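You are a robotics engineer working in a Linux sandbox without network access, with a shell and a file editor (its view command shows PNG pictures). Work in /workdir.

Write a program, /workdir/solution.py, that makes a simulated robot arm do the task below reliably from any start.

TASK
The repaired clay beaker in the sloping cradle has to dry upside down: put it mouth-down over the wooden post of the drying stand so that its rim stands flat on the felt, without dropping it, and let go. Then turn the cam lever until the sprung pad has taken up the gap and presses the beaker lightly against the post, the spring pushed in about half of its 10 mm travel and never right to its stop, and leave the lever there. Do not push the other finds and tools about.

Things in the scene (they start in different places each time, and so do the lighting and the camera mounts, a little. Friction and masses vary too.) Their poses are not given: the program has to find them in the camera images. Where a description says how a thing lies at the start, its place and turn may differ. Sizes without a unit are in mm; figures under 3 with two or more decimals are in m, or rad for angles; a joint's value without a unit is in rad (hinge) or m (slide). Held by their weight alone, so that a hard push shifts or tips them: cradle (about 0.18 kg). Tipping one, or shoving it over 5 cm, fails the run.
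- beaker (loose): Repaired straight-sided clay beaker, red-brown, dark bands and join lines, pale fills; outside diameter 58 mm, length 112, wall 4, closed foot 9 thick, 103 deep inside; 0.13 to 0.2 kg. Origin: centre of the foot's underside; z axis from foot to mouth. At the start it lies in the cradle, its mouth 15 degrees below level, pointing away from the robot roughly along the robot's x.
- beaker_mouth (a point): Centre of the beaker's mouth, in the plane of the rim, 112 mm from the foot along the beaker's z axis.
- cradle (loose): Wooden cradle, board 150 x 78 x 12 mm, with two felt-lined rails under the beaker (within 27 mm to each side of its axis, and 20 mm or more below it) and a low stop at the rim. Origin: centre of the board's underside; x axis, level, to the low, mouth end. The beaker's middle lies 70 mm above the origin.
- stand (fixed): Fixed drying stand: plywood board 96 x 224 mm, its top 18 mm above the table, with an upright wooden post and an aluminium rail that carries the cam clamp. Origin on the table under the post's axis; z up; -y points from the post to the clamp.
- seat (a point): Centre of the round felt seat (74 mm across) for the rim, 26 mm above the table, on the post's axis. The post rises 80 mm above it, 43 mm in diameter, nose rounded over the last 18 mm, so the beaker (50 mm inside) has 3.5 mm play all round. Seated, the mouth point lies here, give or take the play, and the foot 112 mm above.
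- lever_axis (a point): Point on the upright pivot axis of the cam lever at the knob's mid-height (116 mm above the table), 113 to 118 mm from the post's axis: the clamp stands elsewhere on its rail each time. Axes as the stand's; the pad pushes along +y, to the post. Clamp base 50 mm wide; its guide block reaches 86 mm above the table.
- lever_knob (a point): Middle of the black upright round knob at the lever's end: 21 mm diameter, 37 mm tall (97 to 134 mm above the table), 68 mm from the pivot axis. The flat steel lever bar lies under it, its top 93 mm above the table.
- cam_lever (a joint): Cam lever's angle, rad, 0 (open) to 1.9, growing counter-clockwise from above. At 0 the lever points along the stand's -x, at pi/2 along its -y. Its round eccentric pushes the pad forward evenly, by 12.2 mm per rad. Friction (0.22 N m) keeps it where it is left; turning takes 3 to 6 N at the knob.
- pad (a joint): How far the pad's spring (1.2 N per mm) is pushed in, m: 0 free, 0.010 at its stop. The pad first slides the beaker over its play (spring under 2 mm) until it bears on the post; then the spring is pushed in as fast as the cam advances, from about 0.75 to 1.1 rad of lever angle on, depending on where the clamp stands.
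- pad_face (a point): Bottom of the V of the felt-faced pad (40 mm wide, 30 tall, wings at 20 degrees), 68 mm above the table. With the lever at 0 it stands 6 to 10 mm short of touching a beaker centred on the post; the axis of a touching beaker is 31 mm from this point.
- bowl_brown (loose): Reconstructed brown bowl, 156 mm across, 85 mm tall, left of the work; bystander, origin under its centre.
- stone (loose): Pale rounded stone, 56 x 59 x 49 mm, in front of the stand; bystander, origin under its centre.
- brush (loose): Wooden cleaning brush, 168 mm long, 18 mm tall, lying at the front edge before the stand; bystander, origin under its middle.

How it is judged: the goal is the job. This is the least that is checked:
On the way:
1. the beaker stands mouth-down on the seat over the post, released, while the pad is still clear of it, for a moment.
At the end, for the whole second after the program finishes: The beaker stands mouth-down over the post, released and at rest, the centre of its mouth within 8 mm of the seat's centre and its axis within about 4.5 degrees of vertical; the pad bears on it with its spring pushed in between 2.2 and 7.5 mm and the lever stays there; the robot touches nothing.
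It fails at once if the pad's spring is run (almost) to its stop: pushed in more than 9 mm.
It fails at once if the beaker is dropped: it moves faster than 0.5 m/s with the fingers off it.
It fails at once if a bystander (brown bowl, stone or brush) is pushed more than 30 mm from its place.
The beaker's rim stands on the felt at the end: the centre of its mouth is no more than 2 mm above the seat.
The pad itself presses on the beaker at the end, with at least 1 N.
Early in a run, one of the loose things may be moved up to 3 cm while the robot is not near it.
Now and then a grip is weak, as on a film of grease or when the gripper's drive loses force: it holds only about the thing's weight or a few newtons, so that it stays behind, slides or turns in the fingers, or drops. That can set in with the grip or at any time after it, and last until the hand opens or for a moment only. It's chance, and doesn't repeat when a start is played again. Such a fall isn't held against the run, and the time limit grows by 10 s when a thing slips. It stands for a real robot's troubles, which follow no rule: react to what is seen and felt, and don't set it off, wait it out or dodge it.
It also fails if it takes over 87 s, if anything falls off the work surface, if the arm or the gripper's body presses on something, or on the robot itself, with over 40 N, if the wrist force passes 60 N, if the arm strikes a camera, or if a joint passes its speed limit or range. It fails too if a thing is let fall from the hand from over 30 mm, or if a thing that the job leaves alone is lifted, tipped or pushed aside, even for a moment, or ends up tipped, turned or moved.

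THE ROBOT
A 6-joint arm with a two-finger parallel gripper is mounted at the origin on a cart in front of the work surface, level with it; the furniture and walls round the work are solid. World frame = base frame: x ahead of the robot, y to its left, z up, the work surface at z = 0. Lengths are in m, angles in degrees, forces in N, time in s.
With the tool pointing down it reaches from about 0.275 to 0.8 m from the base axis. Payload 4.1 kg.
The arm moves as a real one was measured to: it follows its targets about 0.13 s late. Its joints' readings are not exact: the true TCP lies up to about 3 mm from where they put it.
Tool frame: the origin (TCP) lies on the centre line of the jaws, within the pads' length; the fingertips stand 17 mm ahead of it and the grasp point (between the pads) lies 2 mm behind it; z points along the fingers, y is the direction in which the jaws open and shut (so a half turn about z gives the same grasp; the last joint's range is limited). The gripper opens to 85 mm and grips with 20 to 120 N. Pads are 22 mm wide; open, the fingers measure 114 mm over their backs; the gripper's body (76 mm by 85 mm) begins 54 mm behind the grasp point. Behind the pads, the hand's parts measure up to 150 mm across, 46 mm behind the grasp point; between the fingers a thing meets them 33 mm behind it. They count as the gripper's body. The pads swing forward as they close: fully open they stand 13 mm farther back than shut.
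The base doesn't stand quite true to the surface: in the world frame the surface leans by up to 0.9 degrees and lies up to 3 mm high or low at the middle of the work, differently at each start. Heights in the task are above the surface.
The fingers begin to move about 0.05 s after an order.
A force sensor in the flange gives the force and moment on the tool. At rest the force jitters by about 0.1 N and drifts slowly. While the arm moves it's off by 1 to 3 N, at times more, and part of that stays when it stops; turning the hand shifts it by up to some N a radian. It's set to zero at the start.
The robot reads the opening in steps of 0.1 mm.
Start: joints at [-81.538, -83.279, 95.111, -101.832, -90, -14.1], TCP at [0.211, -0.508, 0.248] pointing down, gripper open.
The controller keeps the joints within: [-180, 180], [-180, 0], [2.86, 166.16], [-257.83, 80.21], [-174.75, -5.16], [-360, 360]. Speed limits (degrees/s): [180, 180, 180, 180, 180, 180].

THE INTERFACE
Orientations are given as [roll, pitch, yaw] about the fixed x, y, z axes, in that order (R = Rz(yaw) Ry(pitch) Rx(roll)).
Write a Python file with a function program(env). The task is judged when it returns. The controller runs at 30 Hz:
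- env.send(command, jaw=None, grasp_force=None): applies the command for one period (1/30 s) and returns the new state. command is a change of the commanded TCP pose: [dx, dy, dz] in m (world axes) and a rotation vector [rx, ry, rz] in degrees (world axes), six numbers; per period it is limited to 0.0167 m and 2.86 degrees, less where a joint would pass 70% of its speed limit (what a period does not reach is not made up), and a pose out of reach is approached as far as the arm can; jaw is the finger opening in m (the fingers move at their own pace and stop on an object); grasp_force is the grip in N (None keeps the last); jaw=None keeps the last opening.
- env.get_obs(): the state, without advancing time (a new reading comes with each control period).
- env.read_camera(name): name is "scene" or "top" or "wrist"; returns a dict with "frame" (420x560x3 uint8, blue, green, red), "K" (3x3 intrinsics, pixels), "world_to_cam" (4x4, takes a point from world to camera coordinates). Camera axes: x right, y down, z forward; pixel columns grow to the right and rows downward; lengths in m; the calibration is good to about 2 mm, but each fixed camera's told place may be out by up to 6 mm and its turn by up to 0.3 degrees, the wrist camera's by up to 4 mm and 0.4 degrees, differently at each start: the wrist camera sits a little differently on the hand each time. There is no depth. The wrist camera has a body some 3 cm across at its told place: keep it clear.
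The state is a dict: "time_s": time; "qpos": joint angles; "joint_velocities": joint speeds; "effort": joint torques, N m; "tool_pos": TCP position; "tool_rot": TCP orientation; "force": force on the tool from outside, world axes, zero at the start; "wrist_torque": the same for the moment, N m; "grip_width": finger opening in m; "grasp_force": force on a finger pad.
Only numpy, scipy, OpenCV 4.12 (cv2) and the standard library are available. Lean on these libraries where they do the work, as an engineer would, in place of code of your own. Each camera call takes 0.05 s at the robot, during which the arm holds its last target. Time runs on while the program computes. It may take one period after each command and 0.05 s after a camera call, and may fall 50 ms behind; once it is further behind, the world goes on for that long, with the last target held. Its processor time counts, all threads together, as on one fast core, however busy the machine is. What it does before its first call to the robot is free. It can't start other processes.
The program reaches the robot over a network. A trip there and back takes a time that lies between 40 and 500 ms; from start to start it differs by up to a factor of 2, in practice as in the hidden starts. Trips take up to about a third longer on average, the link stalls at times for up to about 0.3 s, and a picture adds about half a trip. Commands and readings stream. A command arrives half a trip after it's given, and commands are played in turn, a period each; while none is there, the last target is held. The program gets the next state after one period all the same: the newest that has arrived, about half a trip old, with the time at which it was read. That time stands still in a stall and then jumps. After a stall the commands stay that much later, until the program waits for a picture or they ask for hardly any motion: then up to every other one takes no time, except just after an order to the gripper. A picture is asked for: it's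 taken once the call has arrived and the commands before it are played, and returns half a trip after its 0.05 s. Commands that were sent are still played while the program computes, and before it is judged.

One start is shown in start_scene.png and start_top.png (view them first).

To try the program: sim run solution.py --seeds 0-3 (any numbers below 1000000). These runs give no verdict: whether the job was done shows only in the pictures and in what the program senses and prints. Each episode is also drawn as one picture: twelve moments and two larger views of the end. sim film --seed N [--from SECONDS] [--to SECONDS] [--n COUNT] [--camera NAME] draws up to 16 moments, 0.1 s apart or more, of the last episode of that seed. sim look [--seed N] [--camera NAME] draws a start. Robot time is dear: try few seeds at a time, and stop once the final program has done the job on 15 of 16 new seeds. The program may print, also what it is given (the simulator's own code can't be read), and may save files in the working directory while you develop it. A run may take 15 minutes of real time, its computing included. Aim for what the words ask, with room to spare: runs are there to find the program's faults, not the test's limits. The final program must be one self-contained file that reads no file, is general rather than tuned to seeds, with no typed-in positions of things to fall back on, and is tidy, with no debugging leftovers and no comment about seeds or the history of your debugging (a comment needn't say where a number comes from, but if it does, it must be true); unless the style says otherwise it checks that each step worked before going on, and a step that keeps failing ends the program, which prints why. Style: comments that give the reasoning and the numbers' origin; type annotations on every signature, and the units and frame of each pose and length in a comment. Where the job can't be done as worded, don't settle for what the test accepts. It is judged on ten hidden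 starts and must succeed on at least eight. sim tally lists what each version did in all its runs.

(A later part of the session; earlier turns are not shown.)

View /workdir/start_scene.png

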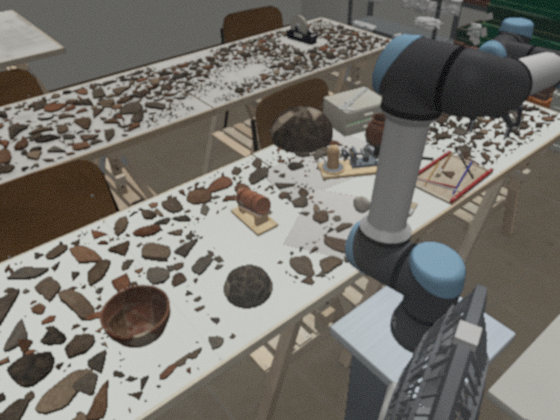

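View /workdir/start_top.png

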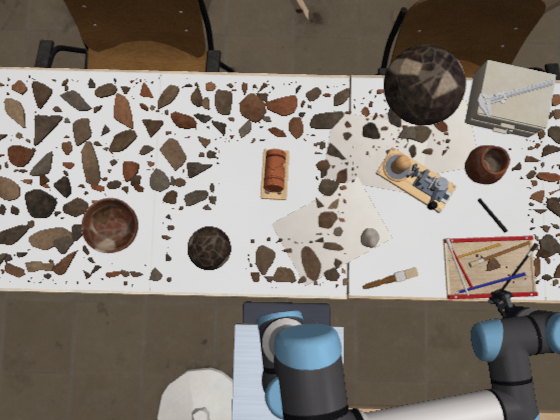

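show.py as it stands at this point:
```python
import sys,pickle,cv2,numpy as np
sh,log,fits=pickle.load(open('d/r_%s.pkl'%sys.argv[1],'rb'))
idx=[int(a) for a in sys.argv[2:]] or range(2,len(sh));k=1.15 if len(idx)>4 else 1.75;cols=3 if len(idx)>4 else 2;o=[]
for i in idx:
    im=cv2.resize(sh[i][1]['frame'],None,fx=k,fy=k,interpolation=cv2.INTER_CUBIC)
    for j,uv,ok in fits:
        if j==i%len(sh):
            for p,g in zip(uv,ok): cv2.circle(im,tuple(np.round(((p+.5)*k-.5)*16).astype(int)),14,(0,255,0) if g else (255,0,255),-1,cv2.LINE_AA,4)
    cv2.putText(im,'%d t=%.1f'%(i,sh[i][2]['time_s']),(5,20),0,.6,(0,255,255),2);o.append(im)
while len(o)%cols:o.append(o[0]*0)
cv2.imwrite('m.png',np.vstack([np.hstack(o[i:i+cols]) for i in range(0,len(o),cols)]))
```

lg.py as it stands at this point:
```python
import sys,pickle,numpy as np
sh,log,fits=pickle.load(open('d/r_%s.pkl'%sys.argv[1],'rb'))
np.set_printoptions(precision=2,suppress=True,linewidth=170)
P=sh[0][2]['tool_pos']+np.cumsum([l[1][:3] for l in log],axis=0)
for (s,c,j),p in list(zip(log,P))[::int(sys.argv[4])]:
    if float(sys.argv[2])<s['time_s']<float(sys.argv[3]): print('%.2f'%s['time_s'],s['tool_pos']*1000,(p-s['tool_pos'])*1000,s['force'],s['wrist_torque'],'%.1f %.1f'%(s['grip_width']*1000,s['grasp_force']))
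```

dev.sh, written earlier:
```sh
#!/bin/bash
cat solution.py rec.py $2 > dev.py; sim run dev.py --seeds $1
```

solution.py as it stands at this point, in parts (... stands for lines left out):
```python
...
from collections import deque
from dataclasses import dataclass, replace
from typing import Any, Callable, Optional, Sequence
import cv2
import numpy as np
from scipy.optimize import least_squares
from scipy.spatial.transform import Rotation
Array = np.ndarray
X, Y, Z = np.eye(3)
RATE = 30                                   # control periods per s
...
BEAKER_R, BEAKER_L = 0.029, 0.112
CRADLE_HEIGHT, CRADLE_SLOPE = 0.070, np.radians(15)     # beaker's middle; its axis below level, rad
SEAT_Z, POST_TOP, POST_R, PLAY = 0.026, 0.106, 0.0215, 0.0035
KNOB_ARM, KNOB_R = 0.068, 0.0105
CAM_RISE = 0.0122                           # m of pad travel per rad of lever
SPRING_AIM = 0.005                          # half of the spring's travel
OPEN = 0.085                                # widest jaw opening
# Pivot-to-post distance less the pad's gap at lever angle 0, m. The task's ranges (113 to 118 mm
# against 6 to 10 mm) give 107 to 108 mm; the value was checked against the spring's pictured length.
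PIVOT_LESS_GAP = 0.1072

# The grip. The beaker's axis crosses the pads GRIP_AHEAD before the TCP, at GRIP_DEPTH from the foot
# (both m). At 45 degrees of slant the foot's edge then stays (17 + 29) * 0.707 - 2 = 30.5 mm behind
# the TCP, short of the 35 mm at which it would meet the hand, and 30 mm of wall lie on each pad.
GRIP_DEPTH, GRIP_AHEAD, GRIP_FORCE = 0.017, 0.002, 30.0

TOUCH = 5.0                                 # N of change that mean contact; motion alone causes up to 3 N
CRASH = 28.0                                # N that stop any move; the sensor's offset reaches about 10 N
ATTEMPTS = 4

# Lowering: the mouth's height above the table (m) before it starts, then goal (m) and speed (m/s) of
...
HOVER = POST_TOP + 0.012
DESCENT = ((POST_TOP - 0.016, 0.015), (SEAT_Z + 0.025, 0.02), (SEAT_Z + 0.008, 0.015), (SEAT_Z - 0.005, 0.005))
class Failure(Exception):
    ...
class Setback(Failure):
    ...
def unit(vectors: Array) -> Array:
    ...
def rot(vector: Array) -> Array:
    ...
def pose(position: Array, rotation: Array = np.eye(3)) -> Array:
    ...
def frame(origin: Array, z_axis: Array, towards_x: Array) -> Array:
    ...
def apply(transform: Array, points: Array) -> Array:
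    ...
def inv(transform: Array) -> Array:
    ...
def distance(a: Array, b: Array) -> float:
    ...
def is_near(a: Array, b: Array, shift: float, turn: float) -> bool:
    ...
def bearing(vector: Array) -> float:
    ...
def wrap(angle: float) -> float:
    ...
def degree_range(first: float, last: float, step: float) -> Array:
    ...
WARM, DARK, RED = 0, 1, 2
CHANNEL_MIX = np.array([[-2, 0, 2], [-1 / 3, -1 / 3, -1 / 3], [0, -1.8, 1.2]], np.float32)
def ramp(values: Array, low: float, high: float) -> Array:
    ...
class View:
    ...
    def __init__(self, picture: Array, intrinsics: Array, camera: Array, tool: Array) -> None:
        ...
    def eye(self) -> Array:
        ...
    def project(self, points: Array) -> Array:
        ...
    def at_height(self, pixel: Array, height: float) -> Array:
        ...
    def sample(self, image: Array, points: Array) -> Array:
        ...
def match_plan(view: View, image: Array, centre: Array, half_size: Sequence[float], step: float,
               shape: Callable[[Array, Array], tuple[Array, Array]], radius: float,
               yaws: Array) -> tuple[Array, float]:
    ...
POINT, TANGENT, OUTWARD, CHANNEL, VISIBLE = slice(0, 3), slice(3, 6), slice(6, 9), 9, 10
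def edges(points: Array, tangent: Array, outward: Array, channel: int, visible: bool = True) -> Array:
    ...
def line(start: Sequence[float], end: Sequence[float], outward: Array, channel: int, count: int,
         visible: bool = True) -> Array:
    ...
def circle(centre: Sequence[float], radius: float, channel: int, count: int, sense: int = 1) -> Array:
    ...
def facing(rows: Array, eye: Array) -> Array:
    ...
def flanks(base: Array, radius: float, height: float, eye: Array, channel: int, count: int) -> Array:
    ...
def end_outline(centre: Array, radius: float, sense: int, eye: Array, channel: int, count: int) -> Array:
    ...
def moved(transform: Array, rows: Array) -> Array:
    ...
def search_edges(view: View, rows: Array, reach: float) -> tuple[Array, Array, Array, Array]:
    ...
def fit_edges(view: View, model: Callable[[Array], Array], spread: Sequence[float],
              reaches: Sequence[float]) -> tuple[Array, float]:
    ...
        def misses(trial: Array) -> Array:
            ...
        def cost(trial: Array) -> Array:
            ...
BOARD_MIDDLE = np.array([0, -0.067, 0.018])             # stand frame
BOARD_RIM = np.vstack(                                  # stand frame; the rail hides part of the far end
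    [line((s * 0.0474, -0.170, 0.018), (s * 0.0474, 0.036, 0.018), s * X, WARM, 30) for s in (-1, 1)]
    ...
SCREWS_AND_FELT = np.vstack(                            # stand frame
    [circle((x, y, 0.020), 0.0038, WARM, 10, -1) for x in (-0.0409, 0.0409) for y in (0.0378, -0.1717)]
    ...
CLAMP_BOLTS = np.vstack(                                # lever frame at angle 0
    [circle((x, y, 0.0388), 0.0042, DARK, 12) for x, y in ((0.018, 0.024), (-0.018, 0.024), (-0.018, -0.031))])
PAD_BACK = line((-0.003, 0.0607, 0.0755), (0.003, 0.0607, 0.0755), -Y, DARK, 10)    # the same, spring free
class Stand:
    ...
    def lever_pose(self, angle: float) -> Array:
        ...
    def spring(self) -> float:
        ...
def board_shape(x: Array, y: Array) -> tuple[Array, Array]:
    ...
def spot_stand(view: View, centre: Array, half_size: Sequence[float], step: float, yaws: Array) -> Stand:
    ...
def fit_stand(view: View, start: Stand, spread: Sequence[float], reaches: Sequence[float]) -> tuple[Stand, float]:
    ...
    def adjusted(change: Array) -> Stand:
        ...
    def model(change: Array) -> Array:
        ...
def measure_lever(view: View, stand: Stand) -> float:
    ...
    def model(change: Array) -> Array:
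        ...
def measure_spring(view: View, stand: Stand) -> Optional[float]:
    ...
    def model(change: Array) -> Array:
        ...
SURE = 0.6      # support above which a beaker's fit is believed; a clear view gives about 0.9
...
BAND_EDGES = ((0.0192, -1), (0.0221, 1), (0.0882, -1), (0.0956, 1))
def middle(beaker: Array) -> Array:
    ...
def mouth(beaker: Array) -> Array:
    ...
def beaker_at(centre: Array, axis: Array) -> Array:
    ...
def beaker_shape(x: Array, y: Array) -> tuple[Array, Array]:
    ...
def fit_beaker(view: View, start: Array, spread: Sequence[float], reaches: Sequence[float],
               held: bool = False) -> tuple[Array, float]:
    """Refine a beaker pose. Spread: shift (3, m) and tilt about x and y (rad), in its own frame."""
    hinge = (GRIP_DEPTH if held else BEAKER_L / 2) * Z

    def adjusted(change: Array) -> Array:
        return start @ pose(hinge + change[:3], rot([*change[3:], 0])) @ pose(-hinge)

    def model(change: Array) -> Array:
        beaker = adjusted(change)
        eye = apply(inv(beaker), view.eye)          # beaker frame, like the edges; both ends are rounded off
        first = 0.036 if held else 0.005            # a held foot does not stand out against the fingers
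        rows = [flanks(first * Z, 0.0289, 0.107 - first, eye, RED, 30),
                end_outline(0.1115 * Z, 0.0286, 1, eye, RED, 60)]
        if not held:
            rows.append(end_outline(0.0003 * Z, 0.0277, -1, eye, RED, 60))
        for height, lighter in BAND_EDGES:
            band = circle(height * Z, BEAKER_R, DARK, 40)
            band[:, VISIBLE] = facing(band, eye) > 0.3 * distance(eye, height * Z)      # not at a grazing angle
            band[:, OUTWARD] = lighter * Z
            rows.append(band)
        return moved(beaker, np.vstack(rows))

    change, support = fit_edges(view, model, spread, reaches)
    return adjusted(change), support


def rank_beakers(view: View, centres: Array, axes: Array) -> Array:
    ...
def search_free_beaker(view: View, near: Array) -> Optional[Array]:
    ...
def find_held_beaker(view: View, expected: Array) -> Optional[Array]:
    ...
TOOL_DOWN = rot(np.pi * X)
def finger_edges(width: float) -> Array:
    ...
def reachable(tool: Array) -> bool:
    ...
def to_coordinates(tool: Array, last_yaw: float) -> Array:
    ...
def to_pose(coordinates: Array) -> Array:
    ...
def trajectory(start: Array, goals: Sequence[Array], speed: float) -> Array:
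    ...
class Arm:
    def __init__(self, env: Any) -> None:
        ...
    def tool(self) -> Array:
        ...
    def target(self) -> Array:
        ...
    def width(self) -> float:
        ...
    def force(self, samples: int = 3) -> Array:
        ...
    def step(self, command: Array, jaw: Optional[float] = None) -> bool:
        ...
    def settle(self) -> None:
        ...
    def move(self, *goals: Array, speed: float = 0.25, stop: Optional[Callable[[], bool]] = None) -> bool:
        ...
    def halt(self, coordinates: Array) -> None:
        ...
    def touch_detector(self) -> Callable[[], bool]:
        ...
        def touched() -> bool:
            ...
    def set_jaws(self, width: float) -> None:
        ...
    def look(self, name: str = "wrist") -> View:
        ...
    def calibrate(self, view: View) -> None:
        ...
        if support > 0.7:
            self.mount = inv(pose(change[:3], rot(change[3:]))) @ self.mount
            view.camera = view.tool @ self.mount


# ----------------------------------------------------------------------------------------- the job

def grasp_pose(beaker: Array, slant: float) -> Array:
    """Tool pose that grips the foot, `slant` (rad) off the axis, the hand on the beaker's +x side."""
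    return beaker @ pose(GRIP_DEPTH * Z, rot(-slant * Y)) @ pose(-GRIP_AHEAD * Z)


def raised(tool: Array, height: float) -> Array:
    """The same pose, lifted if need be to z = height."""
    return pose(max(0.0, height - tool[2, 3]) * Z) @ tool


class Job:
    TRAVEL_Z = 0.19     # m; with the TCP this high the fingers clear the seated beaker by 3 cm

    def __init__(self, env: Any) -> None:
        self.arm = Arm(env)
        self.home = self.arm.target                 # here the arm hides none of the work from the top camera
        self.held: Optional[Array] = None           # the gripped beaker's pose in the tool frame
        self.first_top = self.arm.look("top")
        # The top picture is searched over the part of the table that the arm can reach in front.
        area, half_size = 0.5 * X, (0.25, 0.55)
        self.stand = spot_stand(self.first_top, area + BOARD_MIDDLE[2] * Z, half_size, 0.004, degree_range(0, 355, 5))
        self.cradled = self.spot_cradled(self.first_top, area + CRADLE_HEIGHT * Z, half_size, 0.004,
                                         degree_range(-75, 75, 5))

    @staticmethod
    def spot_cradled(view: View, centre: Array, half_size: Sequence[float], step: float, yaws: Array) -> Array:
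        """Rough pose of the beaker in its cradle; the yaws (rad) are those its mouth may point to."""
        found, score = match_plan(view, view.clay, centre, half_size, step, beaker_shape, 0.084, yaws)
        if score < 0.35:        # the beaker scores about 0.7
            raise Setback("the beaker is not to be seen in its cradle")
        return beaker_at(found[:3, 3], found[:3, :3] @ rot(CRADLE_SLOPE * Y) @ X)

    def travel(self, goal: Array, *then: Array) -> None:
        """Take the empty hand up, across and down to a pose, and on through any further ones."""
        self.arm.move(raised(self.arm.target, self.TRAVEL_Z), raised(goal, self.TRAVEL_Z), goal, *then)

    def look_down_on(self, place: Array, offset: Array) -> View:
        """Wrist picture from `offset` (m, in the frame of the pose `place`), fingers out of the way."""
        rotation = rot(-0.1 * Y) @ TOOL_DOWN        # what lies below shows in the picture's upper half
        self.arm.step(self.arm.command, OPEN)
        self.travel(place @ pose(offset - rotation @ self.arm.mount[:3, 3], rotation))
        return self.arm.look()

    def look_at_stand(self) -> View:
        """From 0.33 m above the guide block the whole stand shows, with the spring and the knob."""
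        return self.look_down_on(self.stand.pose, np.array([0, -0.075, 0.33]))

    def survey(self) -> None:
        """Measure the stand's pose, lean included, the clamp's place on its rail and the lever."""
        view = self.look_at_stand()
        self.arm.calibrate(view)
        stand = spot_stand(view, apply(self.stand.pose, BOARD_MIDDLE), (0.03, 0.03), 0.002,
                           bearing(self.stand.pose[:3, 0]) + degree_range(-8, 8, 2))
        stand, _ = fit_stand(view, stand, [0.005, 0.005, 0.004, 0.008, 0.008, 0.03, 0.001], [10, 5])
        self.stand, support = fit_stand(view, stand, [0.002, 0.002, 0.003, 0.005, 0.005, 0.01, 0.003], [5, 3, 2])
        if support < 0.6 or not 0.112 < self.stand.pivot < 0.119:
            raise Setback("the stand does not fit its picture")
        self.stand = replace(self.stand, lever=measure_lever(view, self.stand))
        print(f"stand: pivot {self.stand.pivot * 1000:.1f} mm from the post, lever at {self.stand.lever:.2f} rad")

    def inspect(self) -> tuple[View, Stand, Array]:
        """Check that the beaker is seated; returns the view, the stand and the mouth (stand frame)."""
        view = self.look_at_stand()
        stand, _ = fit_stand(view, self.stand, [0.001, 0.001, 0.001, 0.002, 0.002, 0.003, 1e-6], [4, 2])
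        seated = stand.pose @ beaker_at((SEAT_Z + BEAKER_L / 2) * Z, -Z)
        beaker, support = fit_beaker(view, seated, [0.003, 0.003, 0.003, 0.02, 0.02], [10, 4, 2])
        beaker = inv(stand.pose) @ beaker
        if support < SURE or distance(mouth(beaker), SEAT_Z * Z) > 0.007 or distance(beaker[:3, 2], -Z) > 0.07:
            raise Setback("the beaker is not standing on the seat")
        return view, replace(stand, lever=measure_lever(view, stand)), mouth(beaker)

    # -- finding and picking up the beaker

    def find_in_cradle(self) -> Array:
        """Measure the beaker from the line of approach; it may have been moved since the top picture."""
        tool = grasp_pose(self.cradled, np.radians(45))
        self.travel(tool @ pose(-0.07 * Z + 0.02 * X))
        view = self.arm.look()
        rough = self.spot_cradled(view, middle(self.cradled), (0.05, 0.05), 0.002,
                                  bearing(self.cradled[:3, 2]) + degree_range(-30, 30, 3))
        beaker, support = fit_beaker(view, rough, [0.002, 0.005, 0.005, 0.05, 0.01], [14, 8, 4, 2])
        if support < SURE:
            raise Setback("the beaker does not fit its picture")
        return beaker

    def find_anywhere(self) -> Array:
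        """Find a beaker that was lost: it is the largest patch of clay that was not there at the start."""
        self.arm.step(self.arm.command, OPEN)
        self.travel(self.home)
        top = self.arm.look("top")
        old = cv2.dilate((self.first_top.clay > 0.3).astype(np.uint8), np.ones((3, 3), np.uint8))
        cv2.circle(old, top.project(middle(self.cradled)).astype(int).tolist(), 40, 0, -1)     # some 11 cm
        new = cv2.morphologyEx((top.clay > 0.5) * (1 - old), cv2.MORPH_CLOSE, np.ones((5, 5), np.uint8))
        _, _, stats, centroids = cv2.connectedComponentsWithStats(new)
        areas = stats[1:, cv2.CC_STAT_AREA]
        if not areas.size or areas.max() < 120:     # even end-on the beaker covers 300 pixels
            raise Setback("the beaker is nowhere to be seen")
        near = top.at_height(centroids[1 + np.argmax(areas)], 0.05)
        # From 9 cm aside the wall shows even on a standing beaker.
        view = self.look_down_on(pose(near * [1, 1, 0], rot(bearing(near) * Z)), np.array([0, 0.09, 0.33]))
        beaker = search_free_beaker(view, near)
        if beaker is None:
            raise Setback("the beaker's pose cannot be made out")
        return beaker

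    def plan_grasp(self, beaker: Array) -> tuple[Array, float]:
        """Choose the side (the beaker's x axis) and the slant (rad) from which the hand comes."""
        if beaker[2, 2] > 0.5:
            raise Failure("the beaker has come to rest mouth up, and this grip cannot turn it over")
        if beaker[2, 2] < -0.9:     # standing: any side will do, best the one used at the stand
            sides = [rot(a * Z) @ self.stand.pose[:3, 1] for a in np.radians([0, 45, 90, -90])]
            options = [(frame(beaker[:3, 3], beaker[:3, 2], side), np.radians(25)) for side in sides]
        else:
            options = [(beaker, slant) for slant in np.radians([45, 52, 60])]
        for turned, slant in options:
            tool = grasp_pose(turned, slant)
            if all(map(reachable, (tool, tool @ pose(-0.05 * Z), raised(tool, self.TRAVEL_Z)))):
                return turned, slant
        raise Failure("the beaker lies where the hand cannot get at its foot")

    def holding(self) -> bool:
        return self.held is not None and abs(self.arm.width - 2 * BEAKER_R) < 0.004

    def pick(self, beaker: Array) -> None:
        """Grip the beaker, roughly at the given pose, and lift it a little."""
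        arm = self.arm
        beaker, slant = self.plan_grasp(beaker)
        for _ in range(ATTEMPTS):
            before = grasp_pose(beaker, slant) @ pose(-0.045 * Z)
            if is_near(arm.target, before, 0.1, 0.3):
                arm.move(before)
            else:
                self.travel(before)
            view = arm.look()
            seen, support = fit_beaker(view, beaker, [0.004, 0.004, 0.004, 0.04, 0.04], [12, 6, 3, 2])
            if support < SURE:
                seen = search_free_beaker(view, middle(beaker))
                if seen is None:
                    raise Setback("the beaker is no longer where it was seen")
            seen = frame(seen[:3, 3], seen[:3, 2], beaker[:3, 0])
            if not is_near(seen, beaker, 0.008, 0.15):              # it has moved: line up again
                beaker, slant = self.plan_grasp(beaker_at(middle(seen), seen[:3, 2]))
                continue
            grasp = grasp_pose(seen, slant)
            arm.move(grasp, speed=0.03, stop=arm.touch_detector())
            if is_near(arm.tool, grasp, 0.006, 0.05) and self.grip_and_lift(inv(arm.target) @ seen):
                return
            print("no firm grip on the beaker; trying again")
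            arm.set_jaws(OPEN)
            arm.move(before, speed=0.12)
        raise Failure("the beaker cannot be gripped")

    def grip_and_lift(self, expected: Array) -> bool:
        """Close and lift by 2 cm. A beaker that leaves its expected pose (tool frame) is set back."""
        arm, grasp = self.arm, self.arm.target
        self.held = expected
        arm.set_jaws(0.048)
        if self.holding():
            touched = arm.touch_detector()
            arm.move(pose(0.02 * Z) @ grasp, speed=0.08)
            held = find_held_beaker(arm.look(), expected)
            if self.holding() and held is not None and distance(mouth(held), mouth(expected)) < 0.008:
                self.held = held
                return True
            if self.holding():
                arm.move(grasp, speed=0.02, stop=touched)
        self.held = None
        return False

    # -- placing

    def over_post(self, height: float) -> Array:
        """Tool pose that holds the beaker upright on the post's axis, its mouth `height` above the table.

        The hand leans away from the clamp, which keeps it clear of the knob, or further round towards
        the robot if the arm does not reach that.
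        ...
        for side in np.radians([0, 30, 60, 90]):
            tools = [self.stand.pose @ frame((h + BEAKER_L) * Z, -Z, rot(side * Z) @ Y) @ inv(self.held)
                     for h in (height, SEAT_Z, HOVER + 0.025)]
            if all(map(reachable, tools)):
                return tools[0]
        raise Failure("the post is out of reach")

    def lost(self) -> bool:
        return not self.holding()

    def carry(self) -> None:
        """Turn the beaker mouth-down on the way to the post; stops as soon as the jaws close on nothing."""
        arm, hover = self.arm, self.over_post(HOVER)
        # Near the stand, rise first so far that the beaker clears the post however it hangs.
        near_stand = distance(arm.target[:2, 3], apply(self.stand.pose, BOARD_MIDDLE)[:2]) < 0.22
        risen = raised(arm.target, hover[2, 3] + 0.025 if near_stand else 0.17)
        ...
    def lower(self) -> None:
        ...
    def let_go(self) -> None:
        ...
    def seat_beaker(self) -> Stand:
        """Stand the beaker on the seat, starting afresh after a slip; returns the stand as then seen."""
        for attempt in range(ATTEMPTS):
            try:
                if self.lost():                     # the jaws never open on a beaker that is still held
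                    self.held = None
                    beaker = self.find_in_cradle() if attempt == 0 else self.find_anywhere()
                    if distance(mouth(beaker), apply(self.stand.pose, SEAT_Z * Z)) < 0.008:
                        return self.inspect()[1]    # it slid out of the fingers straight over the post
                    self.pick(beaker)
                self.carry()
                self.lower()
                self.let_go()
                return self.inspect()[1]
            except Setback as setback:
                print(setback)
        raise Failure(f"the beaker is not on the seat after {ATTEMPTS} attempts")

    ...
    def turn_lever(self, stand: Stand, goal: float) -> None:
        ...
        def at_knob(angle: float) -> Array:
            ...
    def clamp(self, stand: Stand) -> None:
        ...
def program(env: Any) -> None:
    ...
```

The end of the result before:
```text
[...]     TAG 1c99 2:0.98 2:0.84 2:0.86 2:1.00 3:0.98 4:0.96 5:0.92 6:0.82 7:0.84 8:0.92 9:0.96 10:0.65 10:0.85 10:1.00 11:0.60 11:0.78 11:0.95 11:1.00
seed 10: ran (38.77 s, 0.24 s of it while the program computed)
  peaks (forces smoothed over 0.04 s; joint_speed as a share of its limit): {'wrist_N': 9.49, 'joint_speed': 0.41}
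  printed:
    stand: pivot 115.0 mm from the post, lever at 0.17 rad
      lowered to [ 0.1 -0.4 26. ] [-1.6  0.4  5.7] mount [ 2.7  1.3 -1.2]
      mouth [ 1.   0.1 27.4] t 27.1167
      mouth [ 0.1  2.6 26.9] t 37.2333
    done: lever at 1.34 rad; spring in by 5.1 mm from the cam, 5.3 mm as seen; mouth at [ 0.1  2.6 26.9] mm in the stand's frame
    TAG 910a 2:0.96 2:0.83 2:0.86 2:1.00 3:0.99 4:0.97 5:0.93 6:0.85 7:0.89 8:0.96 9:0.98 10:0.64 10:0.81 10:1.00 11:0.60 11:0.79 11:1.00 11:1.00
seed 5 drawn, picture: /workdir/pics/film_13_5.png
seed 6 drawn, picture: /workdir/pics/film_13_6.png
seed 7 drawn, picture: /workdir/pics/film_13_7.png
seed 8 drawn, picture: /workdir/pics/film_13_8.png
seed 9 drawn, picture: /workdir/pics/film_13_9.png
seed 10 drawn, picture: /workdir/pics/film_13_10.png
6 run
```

```bash
cd /workdir; cat > fault.sh <<'E'
#!/bin/bash
# usage: fault.sh seed start dur width  (jaw override, time counted from the first closing order)
cat > h.py <<F
_t0 = [None, 0]
def hook(s, c, jaw):
    if jaw == 0.048 and _t0[0] is None: _t0[0] = len(s.log)
    if _t0[0] is not None:
        t = (len(s.log) - _t0[0]) / 30
        if $2 <= t < $2 + $3 and jaw != OPEN: _t0[1] = 1; return c, $4
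        if _t0[1] == 1:
            _t0[1] = 2
            if jaw is None: return c, 0.048
    return c, jaw
F
./dev.sh $1 h.py
E
chmod +x fault.sh; ./fault.sh 11 2.9 0.3 0.064; ./fault.sh 12 2.3 0.3 0.064;  ./fault.sh 13 2.4 0.15 0.0575; ./fault.sh 14 0.5 0.8 0.059
```

```text
seed 11: ran (20.54 s, 0.56 s of it while the program computed)
  peaks (forces smoothed over 0.04 s; joint_speed as a share of its limit): {'wrist_N': 2.8, 'joint_speed': 0.42}
  printed:
    stand: pivot 114.7 mm from the post, lever at 0.03 rad
    the beaker has slipped out of the hand
      free (array([ 0.484, -0.183,  0.059]), array([-0.04, -0.22,  0.98])) t 18.5417
    stopped: the beaker has come to rest mouth up, and this grip cannot turn it over
    TAG 5421 2:0.86 2:0.82 2:0.84 2:1.00 3:0.99 4:0.99 5:0.94 7:0.47 7:0.63 7:0.33 7:0.36 7:0.37 7:0.37 7:0.76 7:0.73 7:0.81 7:0.99 7:0.42 7:0.38
seed 11 drawn, picture: /workdir/pics/film_14_11.png
1 run
seed 12: ran (32.27 s, 0.67 s of it while the program computed)
  peaks (forces smoothed over 0.04 s; joint_speed as a share of its limit): {'wrist_N': 43.27, 'joint_speed': 0.46}
  printed:
    stand: pivot 116.8 mm from the post, lever at 0.08 rad
    the beaker has slipped out of the hand
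      free (array([0.423, 0.082, 0.035]), array([-0.97,  0.18,  0.14])) t 18.5
    no firm grip on the beaker; trying again
    no firm grip on the beaker; trying again
    no firm grip on the beaker; trying again
    no firm grip on the beaker; trying again
    stopped: the beaker cannot be gripped
    TAG b886 2:1.00 2:0.85 2:0.86 2:1.00 3:0.98 4:0.97 5:0.93 7:0.67 7:0.46 7:0.99 7:0.79 7:0.71 7:0.99 7:0.78 7:0.99 7:0.99 7:0.78 7:0.35 7:0.34 8:0.98 9:0.98 10:0.99 11:0.98
seed 12 drawn, picture: /workdir/pics/film_15_12.png
1 run
seed 13: ran (39.32 s, 0.44 s of it while the program computed)
  peaks (forces smoothed over 0.04 s; joint_speed as a share of its limit): {'wrist_N': 18.7, 'joint_speed': 0.45}
  printed:
    stand: pivot 116.9 mm from the post, lever at 0.16 rad
      lowered to [ 0.1 -0.2 26.6] [-1.9  0.3  5.1] mount [ 0.4 -3.1  2.7]
      mouth [ 0.9 -1.4 27.3] t 27.1833
      mouth [ 0.1  2.7 26.8] t 37.7917
    done: lever at 1.51 rad; spring in by 5.2 mm from the cam, 5.0 mm as seen; mouth at [ 0.1  2.7 26.8] mm in the stand's frame
    TAG c991 2:0.96 2:0.87 2:0.87 2:1.00 3:0.95 4:0.96 5:0.92 6:0.91 7:0.90 8:0.90 9:0.92 10:0.65 10:0.85 10:1.00 11:0.62 11:0.82 11:0.95 11:1.00
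seed 13 drawn, picture: /workdir/pics/film_16_13.png
1 run
seed 14: ran (45.44 s, 0.38 s of it while the program computed)
  peaks (forces smoothed over 0.04 s; joint_speed as a share of its limit): {'wrist_N': 16.98, 'joint_speed': 0.47}
  printed:
    stand: pivot 114.6 mm from the post, lever at 0.08 rad
      held: slant 34.2 foot [-10.3   0.2  -9.6] t 9.7417
    no firm grip on the beaker; trying again
      lowered to [ 0.2 -0.3 25.8] [-2.6  0.4  5.7] mount [ 2.2 -2.1  1.3]
      mouth [ 1.4 -0.4 27.3] t 33.7667
      mouth [ 0.2  2.7 27. ] t 43.9083
    done: lever at 1.32 rad; spring in by 5.2 mm from the cam, 5.1 mm as seen; mouth at [ 0.2  2.7 27. ] mm in the stand's frame
    TAG 3712 2:1.00 2:0.85 2:0.86 2:1.00 3:0.96 4:0.95 5:0.30 5:0.92 5:0.93 5:0.93 6:0.96 7:0.89 8:0.86 9:0.90 10:0.92 11:0.93 12:0.64 12:0.82 12:1.00 13:0.59 13:0.80 13:0.93 13:1.00
seed 14 drawn, picture: /workdir/pics/film_17_14.png
1 run
```

```bash
cd /workdir; python3 show.py 5421 6 7; cp m.png a.png; python3 show.py b886 6 7 8 9; python3 -c "
import cv2,numpy as np;cv2.imwrite('m.png',cv2.resize(np.vstack([cv2.imread('a.png'),cv2.imread('m.png')]),None,fx=.8,fy=.8))"; sim film --seed 11 --from 10.8 --to 13 --n 12 --camera top; python3 lg.py b886 20 26 4
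```

View /workdir/m.png

```text
picture: /workdir/pics/part_0_11.png
20.07 [380.19 127.6  197.92] [ 9.69 -4.91 -0.51] [0.59 1.64 1.61] [-0.31  0.36 -0.01] 85.0 0.0
20.20 [387.37 124.   197.41] [10.18 -5.15 -0.53] [1.56 0.02 0.71] [-0.42  0.38 -0.04] 85.0 0.0
20.34 [395.52 119.91 196.86] [ 9.7  -4.89 -0.51] [0.33 0.5  1.3 ] [-0.52  0.32 -0.01] 85.0 0.0
20.47 [402.72 116.29 196.4 ] [10.17 -5.11 -0.57] [0.61 0.25 0.81] [-0.64  0.26 -0.04] 85.0 0.0
20.61 [410.9  112.18 195.87] [ 9.66 -4.83 -0.58] [ 1.45 -0.65 -0.33] [-0.7   0.21 -0.01] 85.0 0.0
20.73 [418.12 108.54 195.43] [10.1  -5.03 -0.66] [ 1.94 -0.58  0.99] [-0.81  0.13 -0.01] 85.0 0.0
20.87 [425.83 104.67 194.94] [10.06 -4.98 -0.7 ] [0.85 1.35 0.31] [-0.87 -0.   -0.02] 85.0 0.0
21.01 [434.01 100.57 194.41] [ 9.55 -4.72 -0.69] [1.43 2.04 0.59] [-0.91 -0.17 -0.02] 85.0 0.0
21.14 [441.71  96.69 193.9 ] [ 9.52 -4.68 -0.71] [-1.24  1.57 -0.06] [-0.91 -0.29  0.01] 85.0 0.0
21.27 [448.91  93.07 193.41] [ 9.99 -4.89 -0.75] [1.23 0.93 1.  ] [-0.95 -0.42  0.01] 85.0 0.0
21.41 [457.06  88.98 192.84] [ 9.51 -4.64 -0.71] [0.76 3.52 0.97] [-0.93 -0.6  -0.  ] 85.0 0.0
21.53 [464.25  85.38 192.34] [ 9.99 -4.87 -0.74] [ 0.66  1.2  -1.18] [-0.84 -0.74  0.02] 85.0 0.0
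21.68 [472.36  81.3  191.75] [ 9.55 -4.62 -0.68] [0.39 0.02 1.11] [-0.77 -0.91  0.02] 85.0 0.0
21.81 [480.01  77.46 191.21] [ 9.46 -4.56 -1.13] [0.71 0.52 0.86] [-0.66 -1.04  0.03] 85.0 0.0
21.94 [487.56  73.71 190.15] [ 7.72 -3.72 -8.54] [1.96 1.32 2.82] [-0.5  -1.12  0.05] 85.0 0.0
22.07 [493.87  70.79 183.18] [  3.57  -1.89 -25.62] [2.11 2.15 1.1 ] [-0.37 -1.18  0.01] 85.0 0.0
22.20 [496.94  69.45 164.51] [  0.67  -0.62 -39.57] [-0.47  1.98  1.29] [-0.28 -1.23 -0.  ] 85.0 0.0
22.34 [497.8   68.95 132.61] [ -0.19  -0.12 -40.45] [-1.81  0.13  1.56] [-0.34 -1.3   0.04] 85.0 0.0
22.47 [497.83  68.83 102.22] [ -0.22  -0.   -34.96] [0.59 1.97 0.41] [-0.3  -1.31  0.05] 85.0 0.0
22.61 [497.59  68.82  73.7 ] [  0.02   0.   -15.51] [ 1.02  0.93 -0.31] [-0.33 -1.39  0.05] 85.0 0.0
22.74 [497.29  68.93  62.05] [ 0.31 -0.1  -4.51] [ 0.89 -1.85 40.08] [2.39 6.1  0.5 ] 85.0 16.1
22.87 [497.84  68.84  58.98] [-0.23 -0.02 -1.43] [ 1.68  2.08 -0.51] [-0.28 -1.47 -0.08] 85.0 0.3
23.13 [497.63  68.87  57.57] [-0.02 -0.05 -0.02] [0.2  1.67 0.84] [-0.22 -1.32 -0.1 ] 85.0 0.3
23.27 [497.63  68.86  57.56] [-0.02 -0.04 -0.01] [0.27 1.67 0.87] [-0.22 -1.31 -0.09] 85.0 0.3
23.40 [497.63  68.87  57.56] [-0.23 -0.02 -0.15] [-0.1   1.51  0.66] [-0.22 -1.32 -0.1 ] 85.0 0.3
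23.53 [497.43  68.88  57.41] [-1.48  0.11 -0.98] [0.93 1.47 1.18] [-0.2  -1.31 -0.1 ] 85.0 0.4
23.67 [496.16  68.97  56.63] [-3.1   0.29 -2.16] [2.86 1.7  4.69] [ 0.05 -0.64 -0.05] 85.0 2.4
23.80 [493.79  69.26  55.55] [-0.53 -0.   -0.81] [ 5.97  0.92 18.15] [ 1.06  1.44 -0.18] 85.0 9.3
23.93 [493.33  69.33  55.81] [ 1.79 -0.23  0.31] [-1.76  2.63 12.1 ] [0.7  1.49 0.28] 85.0 6.4
24.06 [494.64  69.25  56.43] [ 0.47 -0.15 -0.31] [-1.63  2.43  5.75] [0.37 0.34 0.09] 85.0 3.9
24.20 [494.9   69.22  56.49] [ 0.21 -0.12 -0.37] [-1.36  2.48  5.33] [0.31 0.19 0.1 ] 85.0 3.6
24.33 [494.92  69.22  56.5 ] [ 0.19 -0.11 -0.38] [-1.34  2.43  4.88] [0.29 0.17 0.09] 85.0 3.5
24.47 [494.93  69.21  56.49] [ 0.52 -0.15 -0.17] [-1.41  2.44  5.12] [0.28 0.14 0.09] 85.0 3.5
24.60 [495.48  69.13  56.75] [ 2.13 -0.31  0.8 ] [-1.19  1.69  2.68] [-0.   -0.54  0.07] 85.0 1.9
24.73 [497.27  68.89  57.38] [ 0.33 -0.06  0.17] [0.97 2.17 1.07] [-0.31 -1.27  0.03] 85.0 0.1
24.87 [497.57  68.84  57.52] [ 0.04 -0.02  0.03] [-0.1   1.93  0.73] [-0.31 -1.29  0.04] 85.0 0.0
25.00 [497.6   68.84  57.55] [ 0.01 -0.02  0.  ] [0.31 2.42 0.36] [-0.31 -1.27  0.04] 85.0 0.0
25.26 [497.6   68.84  57.54] [ 0.   -0.01  0.  ] [0.19 2.09 0.64] [-0.3  -1.27  0.04] 85.0 0.0
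25.38 [497.6   68.84  57.55] [-0.02 -0.01 -0.02] [0.07 2.05 0.28] [-0.3  -1.28  0.04] 85.0 0.0
25.52 [497.57  68.84  57.52] [-0.68  0.04 -0.46] [0.06 2.2  0.38] [-0.31 -1.27  0.04] 85.0 0.1
25.66 [496.97  68.87  57.1 ] [-2.36  0.19 -1.56] [0.85 2.94 1.49] [-0.3  -1.29 -0.01] 85.0 0.3
25.79 [495.12  69.07  56.2 ] [-2.42  0.14 -1.92] [ 3.59  2.5  12.96] [ 0.61  0.48 -0.18] 85.0 6.2
25.93 [493.72  69.23  55.91] [ 1.97 -0.23  0.52] [ 1.58  2.36 14.84] [ 0.82  1.25 -0.02] 85.0 7.5
```

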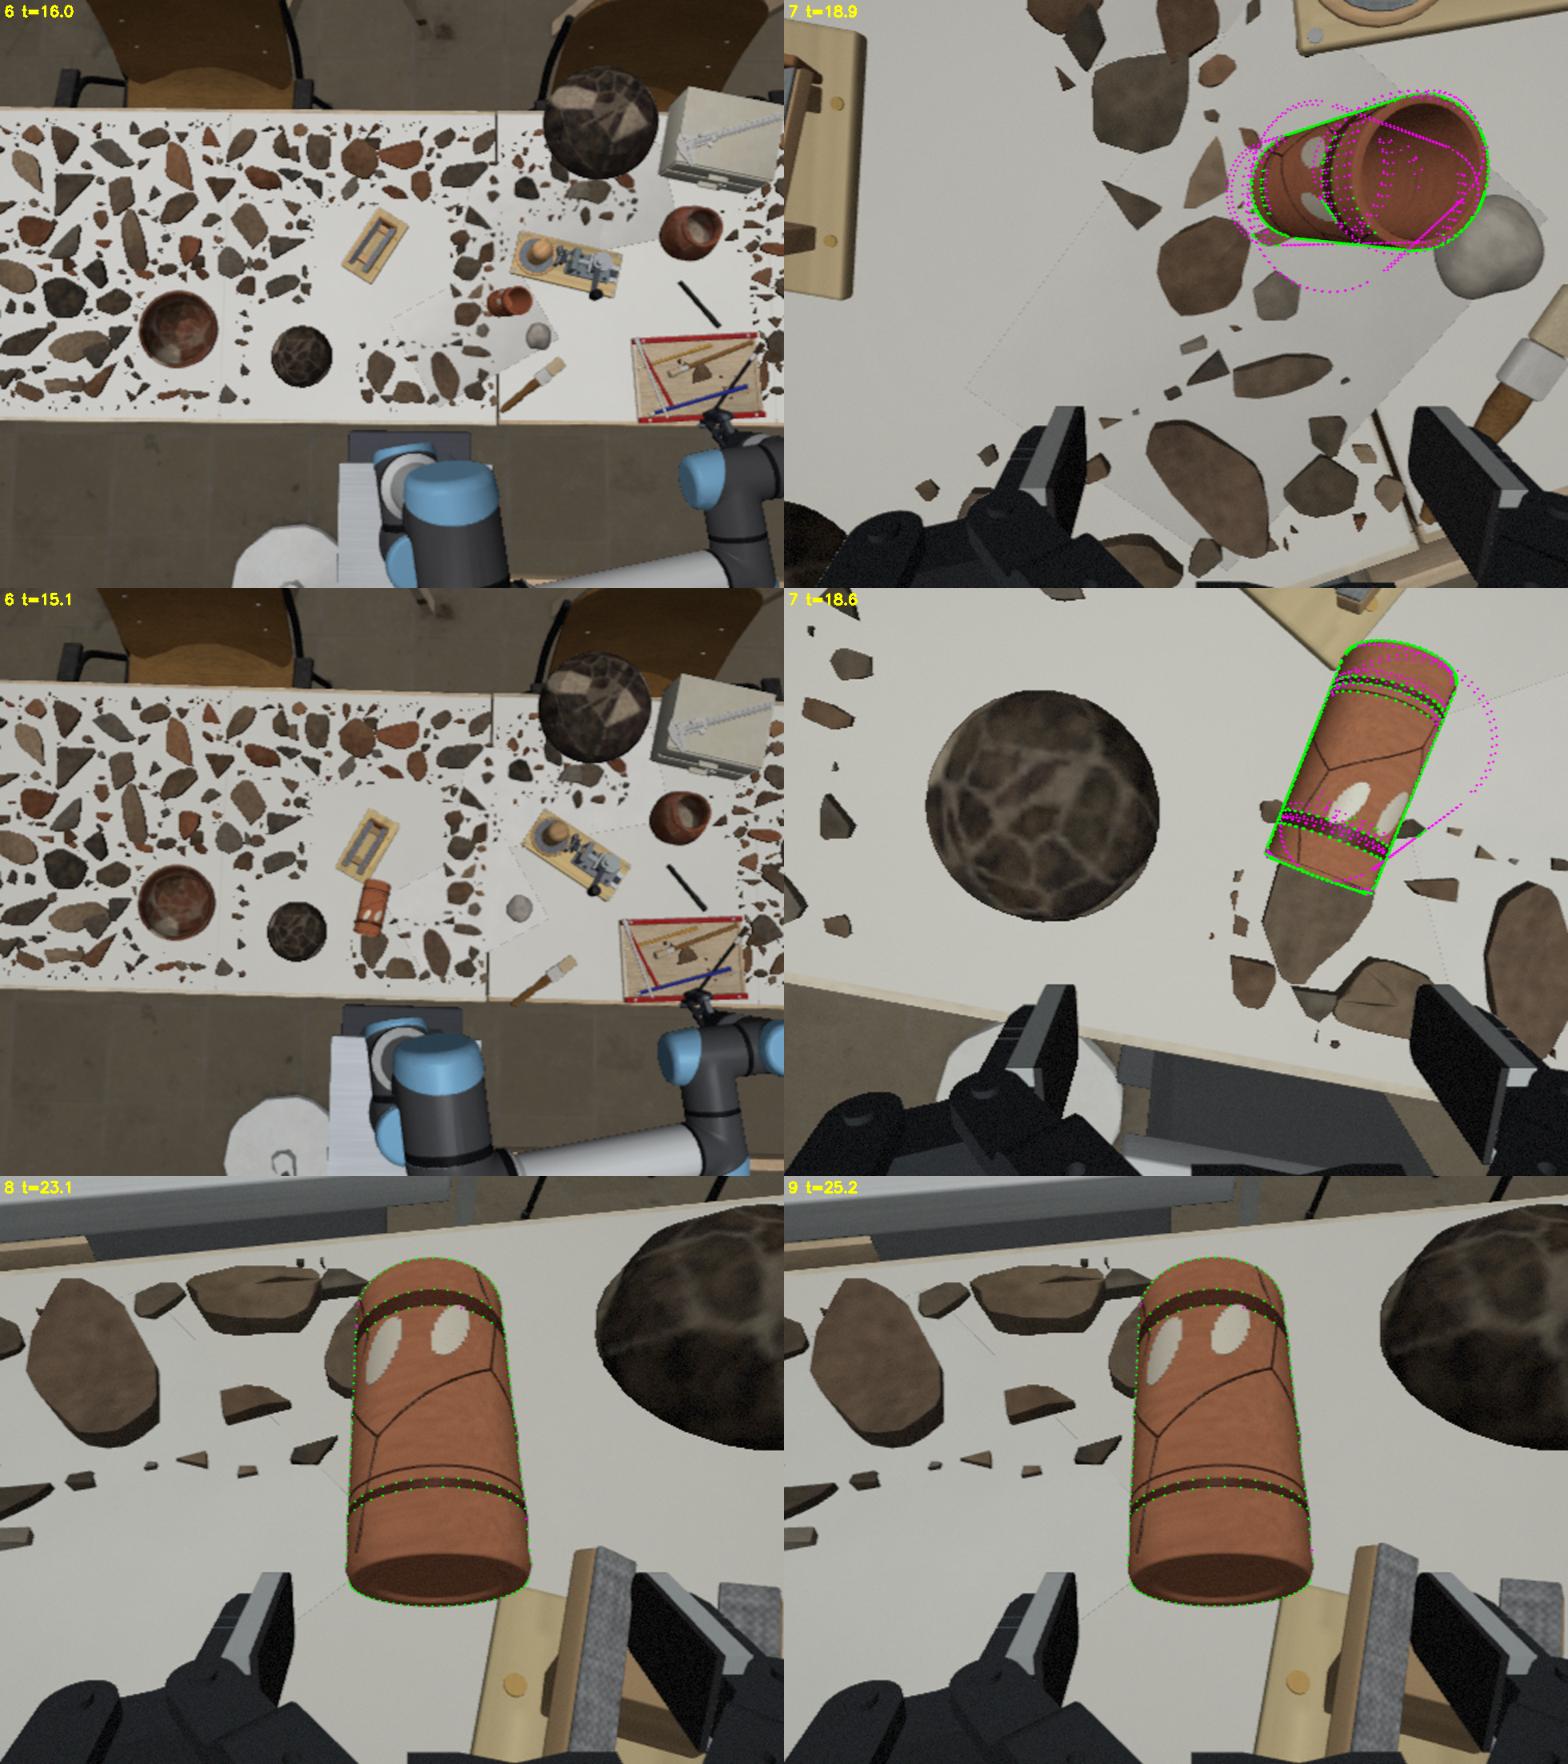

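```bash
cd /workdir; python3 - <<'E'
s=open('solution.py').read()
def between(a,b,new):
    global s
    i=s.index(a);j=s.index(b,i);s=s[:i]+new+s[j:]
def rep(a,b):
    global s
    assert s.count(a)==1,a
    s=s.replace(a,b)
rep('''               held: bool = False) -> tuple[Array, float]:
    """Refine a beaker pose. Spread: shift (3, m) and tilt about x and y (rad), in its own frame."""
    hinge = (GRIP_DEPTH if held else BEAKER_L / 2) * Z
''','''               held: bool = False) -> tuple[Array, float]:
    """Refine a beaker pose. Spread: shift (3, m) and tilt about x and y (rad), in its own frame."""
    # Beaker frame: it tilts about its middle, or about the pads if it is held.
    hinge = (apply(inv(start) @ view.tool, GRIP_AHEAD * Z)[2] if held else BEAKER_L / 2) * Z
''')
between("        first = 0.036 if held","        for height, lighter",'''        outline = np.vstack([flanks(0.005 * Z, 0.0289, 0.102, eye, RED, 36),
                             end_outline(0.1115 * Z, 0.0286, 1, eye, RED, 60),
                             end_outline(0.0003 * Z, 0.0277, -1, eye, RED, 60)])
        if held:                                    # shaded clay does not stand out against the black fingers
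            outline[np.abs(outline[:, 2] - hinge[2]) < 0.022, VISIBLE] = False
        rows = [outline]
''')
between("def grasp_pose","def raised",'''def grasp_pose(end: Array, slant: float, depth: float = GRIP_DEPTH) -> Array:
    """Tool pose that grips `depth` (m) from an end of the beaker, `slant` (rad) off its axis.

    `end` is the pose of that end, z into the beaker, x towards the side from which the hand comes.
    """
    return end @ pose(depth * Z, rot(-slant * Y)) @ pose(-GRIP_AHEAD * Z)


def cradle_shape(x: Array, y: Array) -> tuple[Array, Array]:
    """Where the empty cradle's board shows wood, about its middle; the rails are left out of account."""
    rails = (abs(x) < 0.07) & (abs(y) < 0.031)
    return (abs(x) < 0.075) & (abs(y) < 0.039) & ~rails, (abs(x) < 0.085) & (abs(y) < 0.049) & ~rails


def lying_in(cradle: Array) -> Array:
    """Pose of a beaker in a cradle, from a pose at the beaker's middle with x level towards the low end."""
    return beaker_at(cradle[:3, 3], cradle[:3, :3] @ rot(CRADLE_SLOPE * Y) @ X)


''')
rep("        return beaker_at(found[:3, 3], found[:3, :3] @ rot(CRADLE_SLOPE * Y) @ X)","        return lying_in(found)")
rep("        tool = grasp_pose(self.cradled, np.radians(45))","        tool = grasp_pose(self.cradled, SLANT)")
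rep('''            raise Setback("the beaker does not fit its picture")
        return beaker''','''            raise Setback("the beaker does not fit its picture")
        self.cradled = beaker
        return beaker''')
rep("GRIP_DEPTH, GRIP_AHEAD, GRIP_FORCE = 0.017, 0.002, 30.0","SLANT, GRIP_DEPTH, GRIP_AHEAD = np.radians(45), 0.017, 0.002\nGRIP_FORCE = 30.0                           # N; ample for 2 N of weight, gentle on a repaired pot")
between("    def plan_grasp","    def grip_and_lift",'''    def find_cradle(self) -> None:
        """Measure the empty cradle afresh, as the falling beaker may have shifted it."""
        yaw, centre = bearing(self.cradled[:3, 2]), middle(self.cradled)
        view = self.look_down_on(pose(centre, rot(yaw * Z)), 0.25 * Z)
        drop = (CRADLE_HEIGHT - 0.012) * Z          # from the beaker's middle to the top of the board
        board, score = match_plan(view, view.wood, centre - drop, (0.05, 0.05), 0.002, cradle_shape, 0.1,
                                  yaw + degree_range(-30, 30, 2))
        if score < 0.3:
            raise Failure("the cradle cannot be made out, so there is nowhere to lay the beaker")
        self.cradled = lying_in(pose(drop) @ board)

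    def ready_to_place(self, beaker: Array) -> bool:
        """Whether a grip on the foot can take the beaker to the post: it is cradled, or stands mouth-down."""
        in_cradle = distance(middle(beaker), middle(self.cradled)) < 0.06 and middle(beaker)[2] > 0.055
        return beaker[2, 2] < -0.8 or (in_cradle and beaker[:3, 2] @ self.cradled[:3, 2] > 0.9)

    def plan_grasp(self, beaker: Array) -> Array:
        """A reachable tool pose that grips the beaker as it is found."""
        if abs(beaker[2, 2]) > 0.8:                 # standing: take its top, the hand leaning away from the stand
            top, inwards, slant = ((beaker[:3, 3], beaker[:3, 2], np.radians(25)) if beaker[2, 2] < 0 else
                                   (mouth(beaker), -beaker[:3, 2], np.radians(50)))
            options = [grasp_pose(frame(top, inwards, rot(a * Z) @ self.stand.pose[:3, 1]), slant)
                       for a in np.radians([0, 45, 90, -45])]
        elif self.ready_to_place(beaker):
            options = [grasp_pose(beaker, slant) for slant in SLANT + np.radians([0, 7, 15])]
        else:                                       # lying among other things: come from straight above
            options = [grasp_pose(beaker, np.pi / 2, 0.05)]
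        for tool in options:
            if all(map(reachable, (tool, tool @ pose(-0.045 * Z)))):
                return tool
        raise Failure("the beaker lies out of the hand's reach")

    def holding(self) -> bool:
        return self.held is not None and abs(self.arm.width - 2 * BEAKER_R) < 0.004

    def lost(self) -> bool:
        return not self.holding()

    def pick(self, beaker: Array) -> None:
        """Grip the beaker, roughly at the given pose, and lift it a little."""
        arm = self.arm
        for _ in range(ATTEMPTS):
            grasp = self.plan_grasp(beaker)
            before = grasp @ pose(-0.045 * Z)
            if is_near(arm.target, before, 0.1, 0.5):
                arm.move(before)
            else:
                self.travel(raised(before, 0.15))
                if not arm.move(before, speed=0.05, stop=arm.touch_detector()):
                    raise Setback("something is in the hand's way to the beaker")
            view = arm.look()
            seen, support = fit_beaker(view, beaker, [0.004, 0.004, 0.004, 0.04, 0.04], [12, 6, 3, 2])
            if support < SURE or not is_near(seen, beaker, 0.008, 0.15):    # it has moved: line up again
                beaker = search_free_beaker(view, middle(beaker))
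                if beaker is None:
                    raise Setback("the beaker is no longer where it was seen")
                continue
            grasp = seen @ inv(beaker) @ grasp
            arm.move(grasp, speed=0.03, stop=arm.touch_detector())
            # The pads reach 10 mm past the axis, so a hand that is stopped a little short still grips.
            if is_near(arm.tool, grasp, 0.006, 0.05) and self.grip_and_lift(seen):
                return
            print("no firm grip on the beaker; trying again")
            arm.set_jaws(OPEN)
            arm.move(before, speed=0.12)
        raise Failure("the beaker cannot be gripped")

''')
rep('''    def grip_and_lift(self, expected: Array) -> bool:
        """Close and lift by 2 cm. A beaker that leaves its expected pose (tool frame) is set back."""
        arm, grasp = self.arm, self.arm.target
        self.held = expected
''','''    def grip_and_lift(self, beaker: Array) -> bool:
        """Close on the beaker and lift by 2 cm. If it stays behind or turns, it is set back."""
        arm, grasp = self.arm, self.arm.target
        foot, axis = (inv(grasp) @ beaker)[:3, 3], (inv(grasp) @ beaker)[:3, 2]     # tool frame
        self.held = expected = frame(foot, axis, np.cross(Y, axis))                 # its y along the jaws' travel
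''')
rep('''    def lost(self) -> bool:
        return not self.holding()

    def carry''','''    def carry''')
rep('''    # -- placing
''','''    def return_to_cradle(self) -> None:
        """Lay the held beaker in the cradle, 3 mm short of the stop, so that its foot can be gripped."""
        arm = self.arm
        laid = self.cradled @ pose(-0.003 * Z)
        tool = min((laid @ pose(0 * Z, rot(spin * Z)) @ inv(self.held) for spin in (0, np.pi)),
                   key=lambda candidate: candidate[2, 2])           # of the two ways round, the hand on top
        if not reachable(tool):
            raise Failure("the cradle is out of reach with this grip")
        if arm.move(raised(arm.target, 0.21), raised(tool, 0.21), pose(0.02 * Z) @ tool, stop=self.lost):
            arm.move(pose(-0.006 * Z) @ tool, speed=0.012, stop=arm.touch_detector())
        self.let_go()

    # -- placing
''')
between("                if self.lost():                     # the jaws","                self.carry()",'''                if self.lost():                     # the jaws never open in the air on a beaker that is held
                    self.held = None
                    beaker = self.find_in_cradle() if attempt == 0 else self.find_anywhere()
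                    if distance(mouth(beaker), apply(self.stand.pose, SEAT_Z * Z)) < 0.008:
                        return self.inspect()[1]    # it slid out of the fingers straight over the post
                    if self.ready_to_place(beaker):
                        self.pick(beaker)
                    else:
                        self.find_cradle()
                        self.pick(beaker)
                if not self.held_by_foot():
                    self.return_to_cradle()
                    self.pick(self.find_in_cradle())
''')
rep('''                    if self.ready_to_place(beaker):
                        self.pick(beaker)
                    else:
                        self.find_cradle()
                        self.pick(beaker)
''','''                    if not self.ready_to_place(beaker):
                        self.find_cradle()
                    self.pick(beaker)
''')
rep('''    def lost(self)''','''    def held_by_foot(self) -> bool:
        return bool(np.linalg.norm(self.held[:3, 3]) < 0.035)

    def lost(self)''')
open('solution.py','w').write(s)
E
./fault.sh 11 2.9 0.3 0.064; ./fault.sh 12 2.3 0.3 0.064;  ./fault.sh 13 2.2 0.25 0.0582
```

```text
seed 11: ran (74.32 s, 0.88 s of it while the program computed)
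  peaks (forces smoothed over 0.04 s; joint_speed as a share of its limit): {'wrist_N': 16.86, 'joint_speed': 0.59}
  printed:
    stand: pivot 114.7 mm from the post, lever at 0.03 rad
    the beaker has slipped out of the hand
      free (array([ 0.481, -0.183,  0.059]), array([-0.04, -0.21,  0.98])) t 18.4583
      lowered to [ 0.2 -0.5 26.9] [-1.6  0.   5.2] mount [ 3.5 -2.2 -0.2]
      mouth [ 0.2 -0.6 26.9] t 62.0833
      mouth [ 0.1  2.8 26.7] t 72.7333
    done: lever at 1.32 rad; spring in by 5.1 mm from the cam, 5.0 mm as seen; mouth at [ 0.1  2.8 26.7] mm in the stand's frame
    TAG 5421 2:0.86 2:0.82 2:0.84 2:1.00 3:0.99 4:0.99 5:0.97 7:0.27 7:0.36 7:0.26 7:0.67 7:0.81 7:0.97 7:0.43 7:0.40 7:0.78 7:0.80 7:0.81 7:0.97 9:0.95 10:0.98 11:0.99 12:0.99 13:0.96 14:0.92 15:0.98 16:0.95 17:0.97 18:0.64 18:0.87 18:1.00 19:0.59 19:0.84 19:0.91 19:1.00
seed 11 drawn, picture: /workdir/pics/film_18_11.png
1 run
seed 12: stopped at 33.23 s: the force at the wrist passed 60 N (33.23 s, 1.02 s of it while the program computed)
  peaks (forces smoothed over 0.04 s; joint_speed as a share of its limit): {'wrist_N': 60.15, 'joint_speed': 0.44}
  printed:
    stand: pivot 116.8 mm from the post, lever at 0.08 rad
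    the beaker has slipped out of the hand
      free (array([0.473, 0.067, 0.029]), array([-0.8,  0.6, -0. ])) t 18.6
    no firm grip on the beaker; trying again
    no firm grip on the beaker; trying again
    TAG b886 2:1.00 2:0.85 2:0.86 2:1.00 3:0.97 4:0.98 5:0.93 7:0.99 7:0.76 7:0.35 7:0.29 7:0.99 7:0.76 7:0.40 7:0.40 7:0.29 7:0.26 7:0.24 7:0.24 9:0.99 10:0.98 11:0.98
seed 12 drawn, picture: /workdir/pics/film_19_12.png
1 run
seed 13: ran (39.9 s, 0.27 s of it while the program computed)
  peaks (forces smoothed over 0.04 s; joint_speed as a share of its limit): {'wrist_N': 23.56, 'joint_speed': 0.45}
  printed:
    stand: pivot 116.9 mm from the post, lever at 0.16 rad
      held: slant 42.8 foot [-9.8  0.1 -7.4] t 12.4667
    the beaker has shifted in the fingers; lining it up again
      lowered to [ 0.2 -0.3 26.5] [-3.1  1.4 10. ] mount [ 0.4 -3.1  2.7]
      mouth [ 1.2 -1.4 27.1] t 27.8167
      mouth [ 0.1  2.8 27. ] t 38.4083
    done: lever at 1.51 rad; spring in by 5.2 mm from the cam, 5.0 mm as seen; mouth at [ 0.1  2.8 27. ] mm in the stand's frame
    TAG c991 2:0.96 2:0.87 2:0.87 2:1.00 3:0.96 4:0.96 5:0.93 6:0.97 7:0.93 8:0.94 9:0.95 10:0.95 11:0.64 11:0.84 11:1.00 12:0.61 12:0.82 12:0.95 12:1.00
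seed 13 drawn, picture: /workdir/pics/film_20_13.png
1 run
```

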